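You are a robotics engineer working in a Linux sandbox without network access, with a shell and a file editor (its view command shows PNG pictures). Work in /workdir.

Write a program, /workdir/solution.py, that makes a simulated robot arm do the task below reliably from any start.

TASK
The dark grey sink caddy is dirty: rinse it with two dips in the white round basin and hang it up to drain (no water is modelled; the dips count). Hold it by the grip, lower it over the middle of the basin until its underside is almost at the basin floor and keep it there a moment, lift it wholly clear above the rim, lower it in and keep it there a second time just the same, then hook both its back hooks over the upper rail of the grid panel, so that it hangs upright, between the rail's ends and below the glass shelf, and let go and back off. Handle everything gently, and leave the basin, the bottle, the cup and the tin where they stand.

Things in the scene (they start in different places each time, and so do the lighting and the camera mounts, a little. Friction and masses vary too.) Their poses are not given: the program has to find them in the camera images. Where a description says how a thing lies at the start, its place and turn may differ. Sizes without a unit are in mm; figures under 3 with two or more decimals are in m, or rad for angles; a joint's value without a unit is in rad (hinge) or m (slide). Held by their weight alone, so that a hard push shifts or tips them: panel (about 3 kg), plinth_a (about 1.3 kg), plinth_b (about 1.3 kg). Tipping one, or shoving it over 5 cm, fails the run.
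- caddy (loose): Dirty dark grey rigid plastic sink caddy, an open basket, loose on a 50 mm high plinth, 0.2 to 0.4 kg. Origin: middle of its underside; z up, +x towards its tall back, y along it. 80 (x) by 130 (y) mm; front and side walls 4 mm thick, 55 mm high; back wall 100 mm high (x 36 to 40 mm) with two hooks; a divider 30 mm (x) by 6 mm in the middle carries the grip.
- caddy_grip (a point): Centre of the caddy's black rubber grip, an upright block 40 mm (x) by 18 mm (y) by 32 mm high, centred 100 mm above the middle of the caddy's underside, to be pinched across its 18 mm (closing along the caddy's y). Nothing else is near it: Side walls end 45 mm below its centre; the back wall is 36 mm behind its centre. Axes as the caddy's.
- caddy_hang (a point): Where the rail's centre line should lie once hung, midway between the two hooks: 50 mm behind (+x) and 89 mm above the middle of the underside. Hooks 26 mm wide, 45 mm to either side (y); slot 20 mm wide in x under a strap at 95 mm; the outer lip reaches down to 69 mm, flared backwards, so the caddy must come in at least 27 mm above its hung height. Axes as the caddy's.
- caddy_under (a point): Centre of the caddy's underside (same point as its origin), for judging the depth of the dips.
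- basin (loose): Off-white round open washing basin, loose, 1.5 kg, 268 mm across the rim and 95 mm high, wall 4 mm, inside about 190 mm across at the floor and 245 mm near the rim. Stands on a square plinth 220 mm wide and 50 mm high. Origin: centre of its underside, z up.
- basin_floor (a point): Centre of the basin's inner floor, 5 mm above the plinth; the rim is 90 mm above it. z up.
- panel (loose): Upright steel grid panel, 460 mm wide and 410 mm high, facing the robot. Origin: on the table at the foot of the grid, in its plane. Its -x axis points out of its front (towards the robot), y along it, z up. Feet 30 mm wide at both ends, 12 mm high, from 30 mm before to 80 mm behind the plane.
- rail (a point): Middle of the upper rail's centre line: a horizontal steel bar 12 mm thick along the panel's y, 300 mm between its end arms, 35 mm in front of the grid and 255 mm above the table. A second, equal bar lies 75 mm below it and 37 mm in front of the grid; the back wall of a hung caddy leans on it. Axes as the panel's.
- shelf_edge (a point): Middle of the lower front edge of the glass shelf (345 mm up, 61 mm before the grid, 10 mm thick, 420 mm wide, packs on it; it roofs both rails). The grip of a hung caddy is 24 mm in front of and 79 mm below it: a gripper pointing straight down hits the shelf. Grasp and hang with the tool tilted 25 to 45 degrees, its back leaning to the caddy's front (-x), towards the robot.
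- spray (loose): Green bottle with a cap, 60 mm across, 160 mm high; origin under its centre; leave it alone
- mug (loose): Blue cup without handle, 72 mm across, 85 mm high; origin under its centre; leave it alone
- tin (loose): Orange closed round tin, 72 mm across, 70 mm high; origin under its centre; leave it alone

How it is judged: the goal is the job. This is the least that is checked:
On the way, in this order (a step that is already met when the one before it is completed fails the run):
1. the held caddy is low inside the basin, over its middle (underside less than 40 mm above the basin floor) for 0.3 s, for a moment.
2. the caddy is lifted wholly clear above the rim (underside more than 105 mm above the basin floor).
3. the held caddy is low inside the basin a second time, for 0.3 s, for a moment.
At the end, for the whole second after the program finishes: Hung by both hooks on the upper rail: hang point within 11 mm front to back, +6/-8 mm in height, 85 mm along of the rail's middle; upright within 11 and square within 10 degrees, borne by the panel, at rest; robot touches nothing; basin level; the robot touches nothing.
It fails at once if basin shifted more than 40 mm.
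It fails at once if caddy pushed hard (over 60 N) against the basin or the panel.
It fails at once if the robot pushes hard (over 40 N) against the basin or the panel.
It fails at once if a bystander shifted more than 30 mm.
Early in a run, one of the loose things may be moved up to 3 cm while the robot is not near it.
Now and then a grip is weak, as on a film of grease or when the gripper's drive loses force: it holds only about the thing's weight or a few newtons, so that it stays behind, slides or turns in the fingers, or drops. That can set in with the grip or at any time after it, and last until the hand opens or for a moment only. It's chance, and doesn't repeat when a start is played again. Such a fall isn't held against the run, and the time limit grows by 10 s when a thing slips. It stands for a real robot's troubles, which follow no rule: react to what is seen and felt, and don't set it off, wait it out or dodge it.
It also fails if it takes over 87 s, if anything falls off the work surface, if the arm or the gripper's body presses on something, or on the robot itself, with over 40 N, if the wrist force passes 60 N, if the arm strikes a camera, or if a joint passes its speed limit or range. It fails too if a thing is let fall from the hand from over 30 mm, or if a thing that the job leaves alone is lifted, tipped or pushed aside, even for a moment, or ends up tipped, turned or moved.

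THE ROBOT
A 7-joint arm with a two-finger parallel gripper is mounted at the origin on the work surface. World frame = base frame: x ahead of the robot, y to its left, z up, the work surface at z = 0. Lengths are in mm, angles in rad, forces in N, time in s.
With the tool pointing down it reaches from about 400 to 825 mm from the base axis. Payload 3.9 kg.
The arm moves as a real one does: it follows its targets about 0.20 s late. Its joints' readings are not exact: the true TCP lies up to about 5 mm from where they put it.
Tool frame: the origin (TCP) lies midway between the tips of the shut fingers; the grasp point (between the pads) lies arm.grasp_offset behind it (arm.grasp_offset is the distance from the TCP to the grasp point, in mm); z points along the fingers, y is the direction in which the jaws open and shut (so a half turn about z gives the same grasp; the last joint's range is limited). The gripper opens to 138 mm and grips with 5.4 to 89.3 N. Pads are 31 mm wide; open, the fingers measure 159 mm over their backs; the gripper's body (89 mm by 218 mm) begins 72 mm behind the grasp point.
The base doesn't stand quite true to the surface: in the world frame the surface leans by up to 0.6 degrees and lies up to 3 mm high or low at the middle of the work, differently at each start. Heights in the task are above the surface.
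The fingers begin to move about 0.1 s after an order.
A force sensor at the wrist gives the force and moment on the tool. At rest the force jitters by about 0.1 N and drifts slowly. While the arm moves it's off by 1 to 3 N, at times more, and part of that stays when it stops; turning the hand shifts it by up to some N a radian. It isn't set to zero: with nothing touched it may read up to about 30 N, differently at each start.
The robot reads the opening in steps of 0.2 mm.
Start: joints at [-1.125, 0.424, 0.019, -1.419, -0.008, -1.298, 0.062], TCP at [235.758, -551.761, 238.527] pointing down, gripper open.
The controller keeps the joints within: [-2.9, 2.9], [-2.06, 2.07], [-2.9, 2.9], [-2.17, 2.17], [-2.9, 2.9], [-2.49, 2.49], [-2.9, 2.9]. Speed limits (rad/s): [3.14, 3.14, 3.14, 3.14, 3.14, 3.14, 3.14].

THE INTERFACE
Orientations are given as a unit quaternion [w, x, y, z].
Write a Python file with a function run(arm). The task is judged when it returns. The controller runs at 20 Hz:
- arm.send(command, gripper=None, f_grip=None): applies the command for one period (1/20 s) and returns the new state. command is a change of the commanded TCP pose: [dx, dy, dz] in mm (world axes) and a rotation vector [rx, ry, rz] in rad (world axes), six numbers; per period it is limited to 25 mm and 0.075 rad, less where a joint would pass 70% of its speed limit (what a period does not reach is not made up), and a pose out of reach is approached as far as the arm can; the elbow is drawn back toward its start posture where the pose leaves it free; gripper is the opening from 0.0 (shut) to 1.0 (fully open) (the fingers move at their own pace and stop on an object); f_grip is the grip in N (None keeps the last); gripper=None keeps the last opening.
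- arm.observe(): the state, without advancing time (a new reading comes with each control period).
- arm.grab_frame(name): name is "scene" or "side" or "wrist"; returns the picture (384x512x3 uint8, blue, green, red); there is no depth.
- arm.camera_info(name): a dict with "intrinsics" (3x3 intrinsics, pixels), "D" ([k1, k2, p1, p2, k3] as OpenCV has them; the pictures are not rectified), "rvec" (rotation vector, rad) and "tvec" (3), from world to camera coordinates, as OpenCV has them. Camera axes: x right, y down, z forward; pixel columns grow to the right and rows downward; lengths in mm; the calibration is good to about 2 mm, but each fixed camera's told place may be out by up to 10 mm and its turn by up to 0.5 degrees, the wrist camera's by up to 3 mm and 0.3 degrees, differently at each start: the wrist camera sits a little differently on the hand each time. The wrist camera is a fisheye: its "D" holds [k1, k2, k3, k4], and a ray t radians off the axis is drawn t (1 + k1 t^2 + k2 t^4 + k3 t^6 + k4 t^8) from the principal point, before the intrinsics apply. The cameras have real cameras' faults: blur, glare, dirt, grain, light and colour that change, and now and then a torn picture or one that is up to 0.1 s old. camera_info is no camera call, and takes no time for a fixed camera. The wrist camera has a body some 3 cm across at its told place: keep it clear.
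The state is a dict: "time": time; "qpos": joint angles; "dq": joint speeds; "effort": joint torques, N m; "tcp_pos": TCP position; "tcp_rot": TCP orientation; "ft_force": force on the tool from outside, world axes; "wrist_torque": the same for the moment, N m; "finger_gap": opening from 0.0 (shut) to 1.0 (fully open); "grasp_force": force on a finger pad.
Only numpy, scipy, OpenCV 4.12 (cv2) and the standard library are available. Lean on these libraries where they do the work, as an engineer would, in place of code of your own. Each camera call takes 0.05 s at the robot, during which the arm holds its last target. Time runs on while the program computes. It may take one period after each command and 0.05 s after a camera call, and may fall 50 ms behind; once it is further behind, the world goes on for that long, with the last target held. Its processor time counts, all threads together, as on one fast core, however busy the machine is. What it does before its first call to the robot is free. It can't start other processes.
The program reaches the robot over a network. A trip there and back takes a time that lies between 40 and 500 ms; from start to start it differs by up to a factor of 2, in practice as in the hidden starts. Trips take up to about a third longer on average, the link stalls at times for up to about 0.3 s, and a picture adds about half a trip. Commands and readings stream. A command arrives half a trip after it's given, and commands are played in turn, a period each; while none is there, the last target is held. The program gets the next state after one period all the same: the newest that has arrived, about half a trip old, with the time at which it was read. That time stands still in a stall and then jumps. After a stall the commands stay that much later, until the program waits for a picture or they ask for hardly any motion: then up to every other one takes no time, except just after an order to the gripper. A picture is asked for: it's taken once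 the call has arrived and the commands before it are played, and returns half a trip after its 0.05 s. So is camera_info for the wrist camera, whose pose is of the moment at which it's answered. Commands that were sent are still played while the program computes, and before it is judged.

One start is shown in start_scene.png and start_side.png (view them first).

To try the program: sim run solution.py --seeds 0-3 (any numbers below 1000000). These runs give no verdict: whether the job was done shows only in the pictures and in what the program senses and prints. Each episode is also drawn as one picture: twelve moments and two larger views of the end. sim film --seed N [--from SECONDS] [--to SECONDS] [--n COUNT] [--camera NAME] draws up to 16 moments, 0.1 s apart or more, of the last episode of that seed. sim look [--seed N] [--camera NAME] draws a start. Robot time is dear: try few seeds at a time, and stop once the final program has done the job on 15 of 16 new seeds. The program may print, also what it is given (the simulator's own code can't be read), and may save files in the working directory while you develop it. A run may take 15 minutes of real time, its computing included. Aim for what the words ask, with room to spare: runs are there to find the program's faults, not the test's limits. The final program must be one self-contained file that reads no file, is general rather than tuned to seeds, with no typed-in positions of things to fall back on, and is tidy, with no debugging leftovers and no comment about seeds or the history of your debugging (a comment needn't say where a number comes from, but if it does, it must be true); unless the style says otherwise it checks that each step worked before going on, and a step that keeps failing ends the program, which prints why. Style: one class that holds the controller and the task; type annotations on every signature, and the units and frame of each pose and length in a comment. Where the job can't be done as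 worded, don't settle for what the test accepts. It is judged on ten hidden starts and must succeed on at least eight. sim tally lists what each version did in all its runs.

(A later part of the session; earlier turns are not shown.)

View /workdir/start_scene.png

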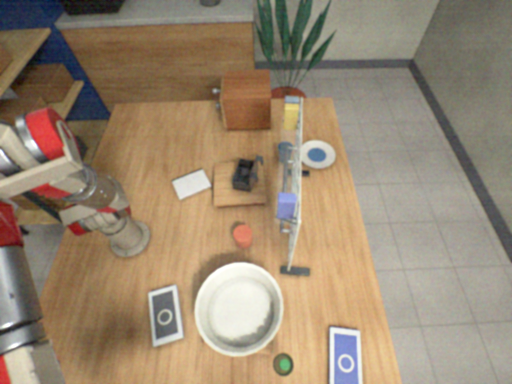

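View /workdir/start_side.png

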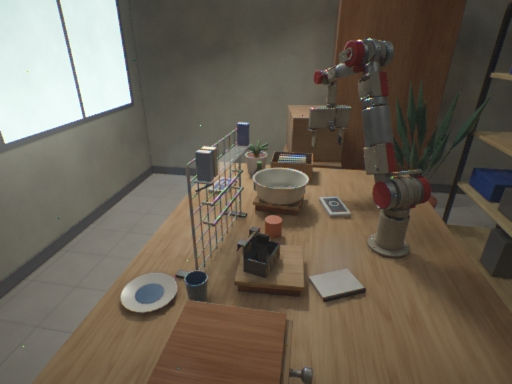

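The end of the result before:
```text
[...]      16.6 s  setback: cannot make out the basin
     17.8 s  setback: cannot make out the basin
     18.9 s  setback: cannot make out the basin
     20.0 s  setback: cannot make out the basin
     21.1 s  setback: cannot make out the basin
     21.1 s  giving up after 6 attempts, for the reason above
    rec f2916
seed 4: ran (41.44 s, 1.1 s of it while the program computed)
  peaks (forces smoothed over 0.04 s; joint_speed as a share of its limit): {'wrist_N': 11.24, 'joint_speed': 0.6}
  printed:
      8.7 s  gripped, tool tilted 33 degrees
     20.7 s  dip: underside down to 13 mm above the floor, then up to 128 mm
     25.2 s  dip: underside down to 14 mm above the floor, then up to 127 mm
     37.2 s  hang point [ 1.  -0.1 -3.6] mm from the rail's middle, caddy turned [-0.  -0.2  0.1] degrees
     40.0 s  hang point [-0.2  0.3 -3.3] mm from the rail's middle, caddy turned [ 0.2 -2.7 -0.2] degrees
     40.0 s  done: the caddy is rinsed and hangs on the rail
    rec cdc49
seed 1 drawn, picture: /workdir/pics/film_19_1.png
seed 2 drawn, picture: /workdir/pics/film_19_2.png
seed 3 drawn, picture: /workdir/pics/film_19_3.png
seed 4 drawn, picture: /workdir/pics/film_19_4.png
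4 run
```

```bash
cd /workdir; for n in 92e9b 21d51 cdc49; do python3 rep.py $n; cp m.png m_$n.png; done; python3 rep.py f2916 2 5 6 7; cp m.png m2.png
```

View /workdir/m2.png

View /workdir/m_21d51.png

```text
0 scene 0.5 
1 side 0.8 
2 wrist 5.7  CADDY [385.08 313.19  50.48  -1.91   0.46   0.06] 0.75
3 wrist 8.5  CADDY [385.96 313.19  49.22  -1.63   0.51   0.22] 0.69
4 wrist 10.9  CADDY [386.35 313.08  48.97  -1.59   0.24   0.08] 0.73
5 wrist 12.4  CADDY [387.72 314.18  69.74  -1.41  -0.35  -0.03] 0.70 held [  0.73  -1.35 -11.95] [-0.18 25.11]
6 wrist 16.8  CADDY [ 457.21 -280.18  198.07   -0.04    0.53   -0.15] 0.74 held [  1.13  -1.55 -12.21] [-0.12 26.16] BASIN [ 517.17 -277.7    45.52   -3.37    0.24   -0.22] 0.97
7 wrist 21.0  CADDY [ 516.66 -277.28   64.93    0.16    0.32    0.21] 0.64 held [  1.09  -1.21 -12.24] [-0.34 25.93]
8 wrist 23.8  CADDY [ 516.54 -277.79  178.22    0.1     0.3     0.13] 0.74 held [  1.04  -1.21 -12.02] [-0.28 25.91]
9 wrist 26.1  CADDY [ 516.19 -277.41   65.7     0.14    0.58    0.16] 0.66 held [  1.17  -1.25 -12.46] [-0.31 26.22]
10 wrist 28.8  CADDY [ 516.26 -277.58  178.04    0.06    0.42    0.12] 0.73 held [  1.04  -1.25 -12.05] [-0.24 26.01]
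11 wrist 32.1  CADDY [499.81 -49.3  203.33   3.05   0.11   0.04] 0.68 held [  0.93  -1.39 -11.91] [-0.22 25.7 ] PANEL [661.35 -43.64 252.41   3.66   1.02  -0.04] 0.67
12 wrist 34.4  CADDY [566.33 -49.38 201.04   3.72   0.18   0.05] 0.68 held [  1.07  -1.36 -11.97] [-0.21 25.81] PANEL [661.33 -44.98 252.22   3.77   0.92   0.1 ] 0.61
13 wrist 36.2  CADDY [601.78 -48.07 200.74   3.89  -0.21  -0.19] 0.60 held [  0.88  -1.62 -12.  ] [-0.22 25.4 ] PANEL [661.36 -45.99 251.83   3.83   0.95   0.19] 0.52
14 wrist 40.9  CADDY [615.05 -49.23 161.89   4.03  -1.65  -0.18] 0.63 held [  0.93  -1.82 -11.82] [-0.11 24.17]
15 wrist 43.6  CADDY [612.28 -48.58 160.7    3.83  -2.95   0.37] 0.65
0 scene 0.4 
1 side 0.8 
2 wrist 4.0  CADDY [ 420.44 -254.43   43.88   -8.33    0.28    0.22] 0.73
3 wrist 6.0  CADDY [ 420.56 -254.11   43.98   -8.19    0.34    0.48] 0.77
4 wrist 8.3  CADDY [ 420.89 -254.86   43.81   -8.47    0.25    0.41] 0.76
5 wrist 9.8  CADDY [ 421.81 -256.09   63.78   -8.35   -0.34   -0.12] 0.75 held [  0.61   0.81 -11.49] [ 0.21 25.24]
6 wrist 14.0  CADDY [426.75 358.22 198.2   -0.08  -0.27  -0.22] 0.75 held [  0.82   0.86 -11.83] [ 0.2  25.59] BASIN [475.56 351.64  46.41   0.14   0.02   0.02] 1.00
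7 wrist 18.6  CADDY [474.73 349.52  65.26   0.07  -0.09  -0.13] 0.76 held [  0.74   1.04 -11.83] [ 0.1  25.63]
8 wrist 21.5  CADDY [475.58 351.43 179.66  -0.09  -0.2   -0.09] 0.78 held [  0.84   0.68 -11.98] [ 0.27 25.59]
9 wrist 23.7  CADDY [475.92 350.62  66.41   0.09  -0.21  -0.04] 0.77 held [  0.77   1.04 -11.89] [ 0.1  25.63]
10 wrist 26.4  CADDY [475.66 351.06 179.33  -0.1   -0.17  -0.13] 0.79 held [  0.83   0.71 -12.  ] [ 0.25 25.6 ]
11 wrist 29.6  CADDY [550.24  10.36 205.41  -3.03  -0.45   0.15] 0.72 held [  0.72   0.93 -11.97] [ 0.28 25.48] PANEL [696.57  -1.32 250.69  -1.97   0.22   0.33] 0.68
12 wrist 31.6  CADDY [602.9    2.59 199.37  -2.12  -0.37   0.08] 0.70 held [  0.7    0.81 -11.97] [ 0.29 25.42] PANEL [697.71  -2.47 249.57  -1.99   0.39   0.48] 0.58
13 wrist 33.2  CADDY [637.98   0.17 198.22  -2.23  -0.05  -0.  ] 0.66 held [  0.73   0.72 -11.82] [ 0.39 25.73] PANEL [698.15  -5.48 248.92  -1.7    0.57   0.95] 0.50
14 wrist 37.9  CADDY [649.78  -3.57 160.95  -2.08  -0.78   0.03] 0.72 held [  0.58   0.59 -12.2 ] [ 0.42 25.17]
15 wrist 40.5  CADDY [647.81  -3.65 162.21  -2.24  -1.97   0.61] 0.54
0 scene 0.4 
1 side 0.6 
2 wrist 4.7  CADDY [ 549.56 -207.84   49.46    2.07    0.14   -0.03] 0.77
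3 wrist 6.6  CADDY [ 548.92 -208.24   49.05    2.08    0.32    0.27] 0.76
4 wrist 8.7  CADDY [ 549.49 -207.92   49.78    2.2     0.48    0.09] 0.75
5 wrist 10.1  CADDY [ 548.8  -208.89   69.76    2.02    0.64    0.01] 0.76 held [  1.1    0.36 -12.13] [-0.05 33.27]
6 wrist 14.1  CADDY [399.05 347.64 198.21 -20.17  -0.31  -0.22] 0.72 held [  1.21   0.19 -11.9 ] [ 0.14 32.99] BASIN [458.   324.45  47.09   0.02   0.04   0.03] 0.93
7 wrist 18.1  CADDY [457.62 322.94  66.07 -20.17  -0.13  -0.35] 0.75 held [  1.1    0.15 -12.08] [ 0.18 33.  ]
8 wrist 20.7  CADDY [457.8  324.32 180.06 -20.23  -0.11  -0.26] 0.73 held [  1.19  -0.02 -12.22] [ 0.2  32.98]
9 wrist 22.8  CADDY [458.93 323.96  67.07 -20.09  -0.26  -0.26] 0.74 held [  1.1    0.15 -12.02] [ 0.16 32.98]
10 wrist 25.2  CADDY [458.07 324.2  179.5  -20.27  -0.09  -0.27] 0.76 held [  1.16  -0.02 -12.18] [ 0.22 32.99]
11 wrist 28.4  CADDY [542.63   6.83 205.75   2.95  -0.22  -0.05] 0.78 held [  1.13   0.3  -12.18] [ 0.03 33.1 ] PANEL [708.71   0.54 255.78   3.25   0.61  -0.15] 0.65
12 wrist 30.4  CADDY [614.64  -4.7  203.49   3.11   0.07  -0.11] 0.79 held [  1.09   0.16 -12.1 ] [ 0.06 33.08] PANEL [707.77  -2.68 256.55   3.54   0.42   0.33] 0.50
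13 wrist 31.9  CADDY [648.25  -5.96 204.63   3.45   0.07  -0.08] 0.76 held [  1.09   0.18 -12.22] [ 0.06 33.11] PANEL [708.2   -4.61 255.61   3.35   0.88   0.43] 0.47
14 wrist 37.2  CADDY [660.44  -7.43 163.3    3.7   -0.72  -0.2 ] 0.77 held [  1.12   0.3  -12.26] [-0.07 32.62]
15 wrist 40.0  CADDY [661.92  -6.46 161.75   3.65  -2.     0.13] 0.57
0 scene 0.3 
1 side 0.5 
2 wrist 5.3  CADDY [452.31 325.84  47.5   -3.58  -0.2   -0.02] 0.69
3 wrist 7.1  CADDY [452.18 324.45  45.72  -3.5   -0.71   0.04] 0.73
4 wrist 9.3  CADDY [452.57 324.23  47.29  -3.3   -0.56  -0.06] 0.78
5 wrist 10.7  CADDY [454.51 323.83  70.36  -3.59  -0.83  -0.08] 0.78 held [  3.8    0.06 -13.43] [ 0.08 30.92]
6 wrist 15.3  CADDY [ 373.61 -276.05  198.18   19.93   -0.3    -0.11] 0.75 held [  3.69   0.07 -13.22] [ 0.13 30.71] BASIN [ 426.88 -253.45   47.21    5.33   -0.01    0.09] 0.23
7 wrist 15.5  CADDY [ 373.72 -276.31  198.07   19.88   -0.28   -0.16] 0.74 held [  3.69   0.05 -13.18] [ 0.16 30.72] BASIN [ 426.84 -253.29   47.19    5.39    0.01    0.09] 0.26
8 wrist 16.4  CADDY [ 373.65 -276.5   198.11   19.9    -0.21   -0.15] 0.74 held [  3.72   0.09 -13.23] [ 0.13 30.8 ] BASIN [ 426.77 -253.17   47.18    5.36   -0.      0.1 ] 0.26
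9 wrist 16.6  CADDY [ 373.87 -276.44  198.02   19.9    -0.32   -0.15] 0.73 held [  3.68   0.09 -13.14] [ 0.12 30.68] BASIN [ 426.81 -253.13   47.17    5.4    -0.      0.1 ] 0.27
10 wrist 17.5  CADDY [ 373.7  -276.49  198.06   19.9    -0.22   -0.14] 0.73 held [  3.72   0.1  -13.17] [ 0.12 30.78] BASIN [ 426.76 -253.15   47.18    5.33    0.      0.09] 0.28
11 wrist 17.8  CADDY [ 373.66 -276.51  198.04   19.91   -0.19   -0.12] 0.74 held [  3.71   0.14 -13.16] [ 0.11 30.81] BASIN [ 426.77 -253.16   47.18    5.35   -0.      0.1 ] 0.26
12 wrist 18.7  CADDY [ 373.83 -276.46  198.02   19.87   -0.3    -0.18] 0.73 held [  3.69   0.05 -13.15] [ 0.16 30.71] BASIN [ 426.76 -253.17   47.19    5.32   -0.01    0.1 ] 0.26
13 wrist 18.9  CADDY [ 373.69 -276.51  198.04   19.9    -0.2    -0.14] 0.74 held [  3.72   0.11 -13.15] [ 0.12 30.8 ] BASIN [ 426.79 -253.15   47.19    5.34   -0.      0.1 ] 0.26
14 wrist 19.8  CADDY [ 373.79 -276.47  198.06   19.87   -0.28   -0.17] 0.74 held [  3.69   0.06 -13.19] [ 0.15 30.72] BASIN [ 426.79 -253.17   47.19    5.32   -0.      0.09] 0.24
15 wrist 20.0  CADDY [ 373.77 -276.47  198.07   19.88   -0.27   -0.16] 0.74 held [  3.7    0.07 -13.19] [ 0.15 30.73] BASIN [ 426.77 -253.15   47.18    5.34   -0.01    0.1 ] 0.26
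16 wrist 20.9  CADDY [ 373.77 -276.47  198.05   19.89   -0.26   -0.16] 0.74 held [  3.71   0.08 -13.17] [ 0.14 30.74] BASIN [ 426.77 -253.16   47.18    5.33   -0.      0.1 ] 0.26
17 wrist 21.1  CADDY [ 373.76 -276.48  198.05   19.88   -0.25   -0.16] 0.74 held [  3.71   0.07 -13.17] [ 0.14 30.75] BASIN [ 426.77 -253.16   47.19    5.32   -0.      0.1 ] 0.26
```

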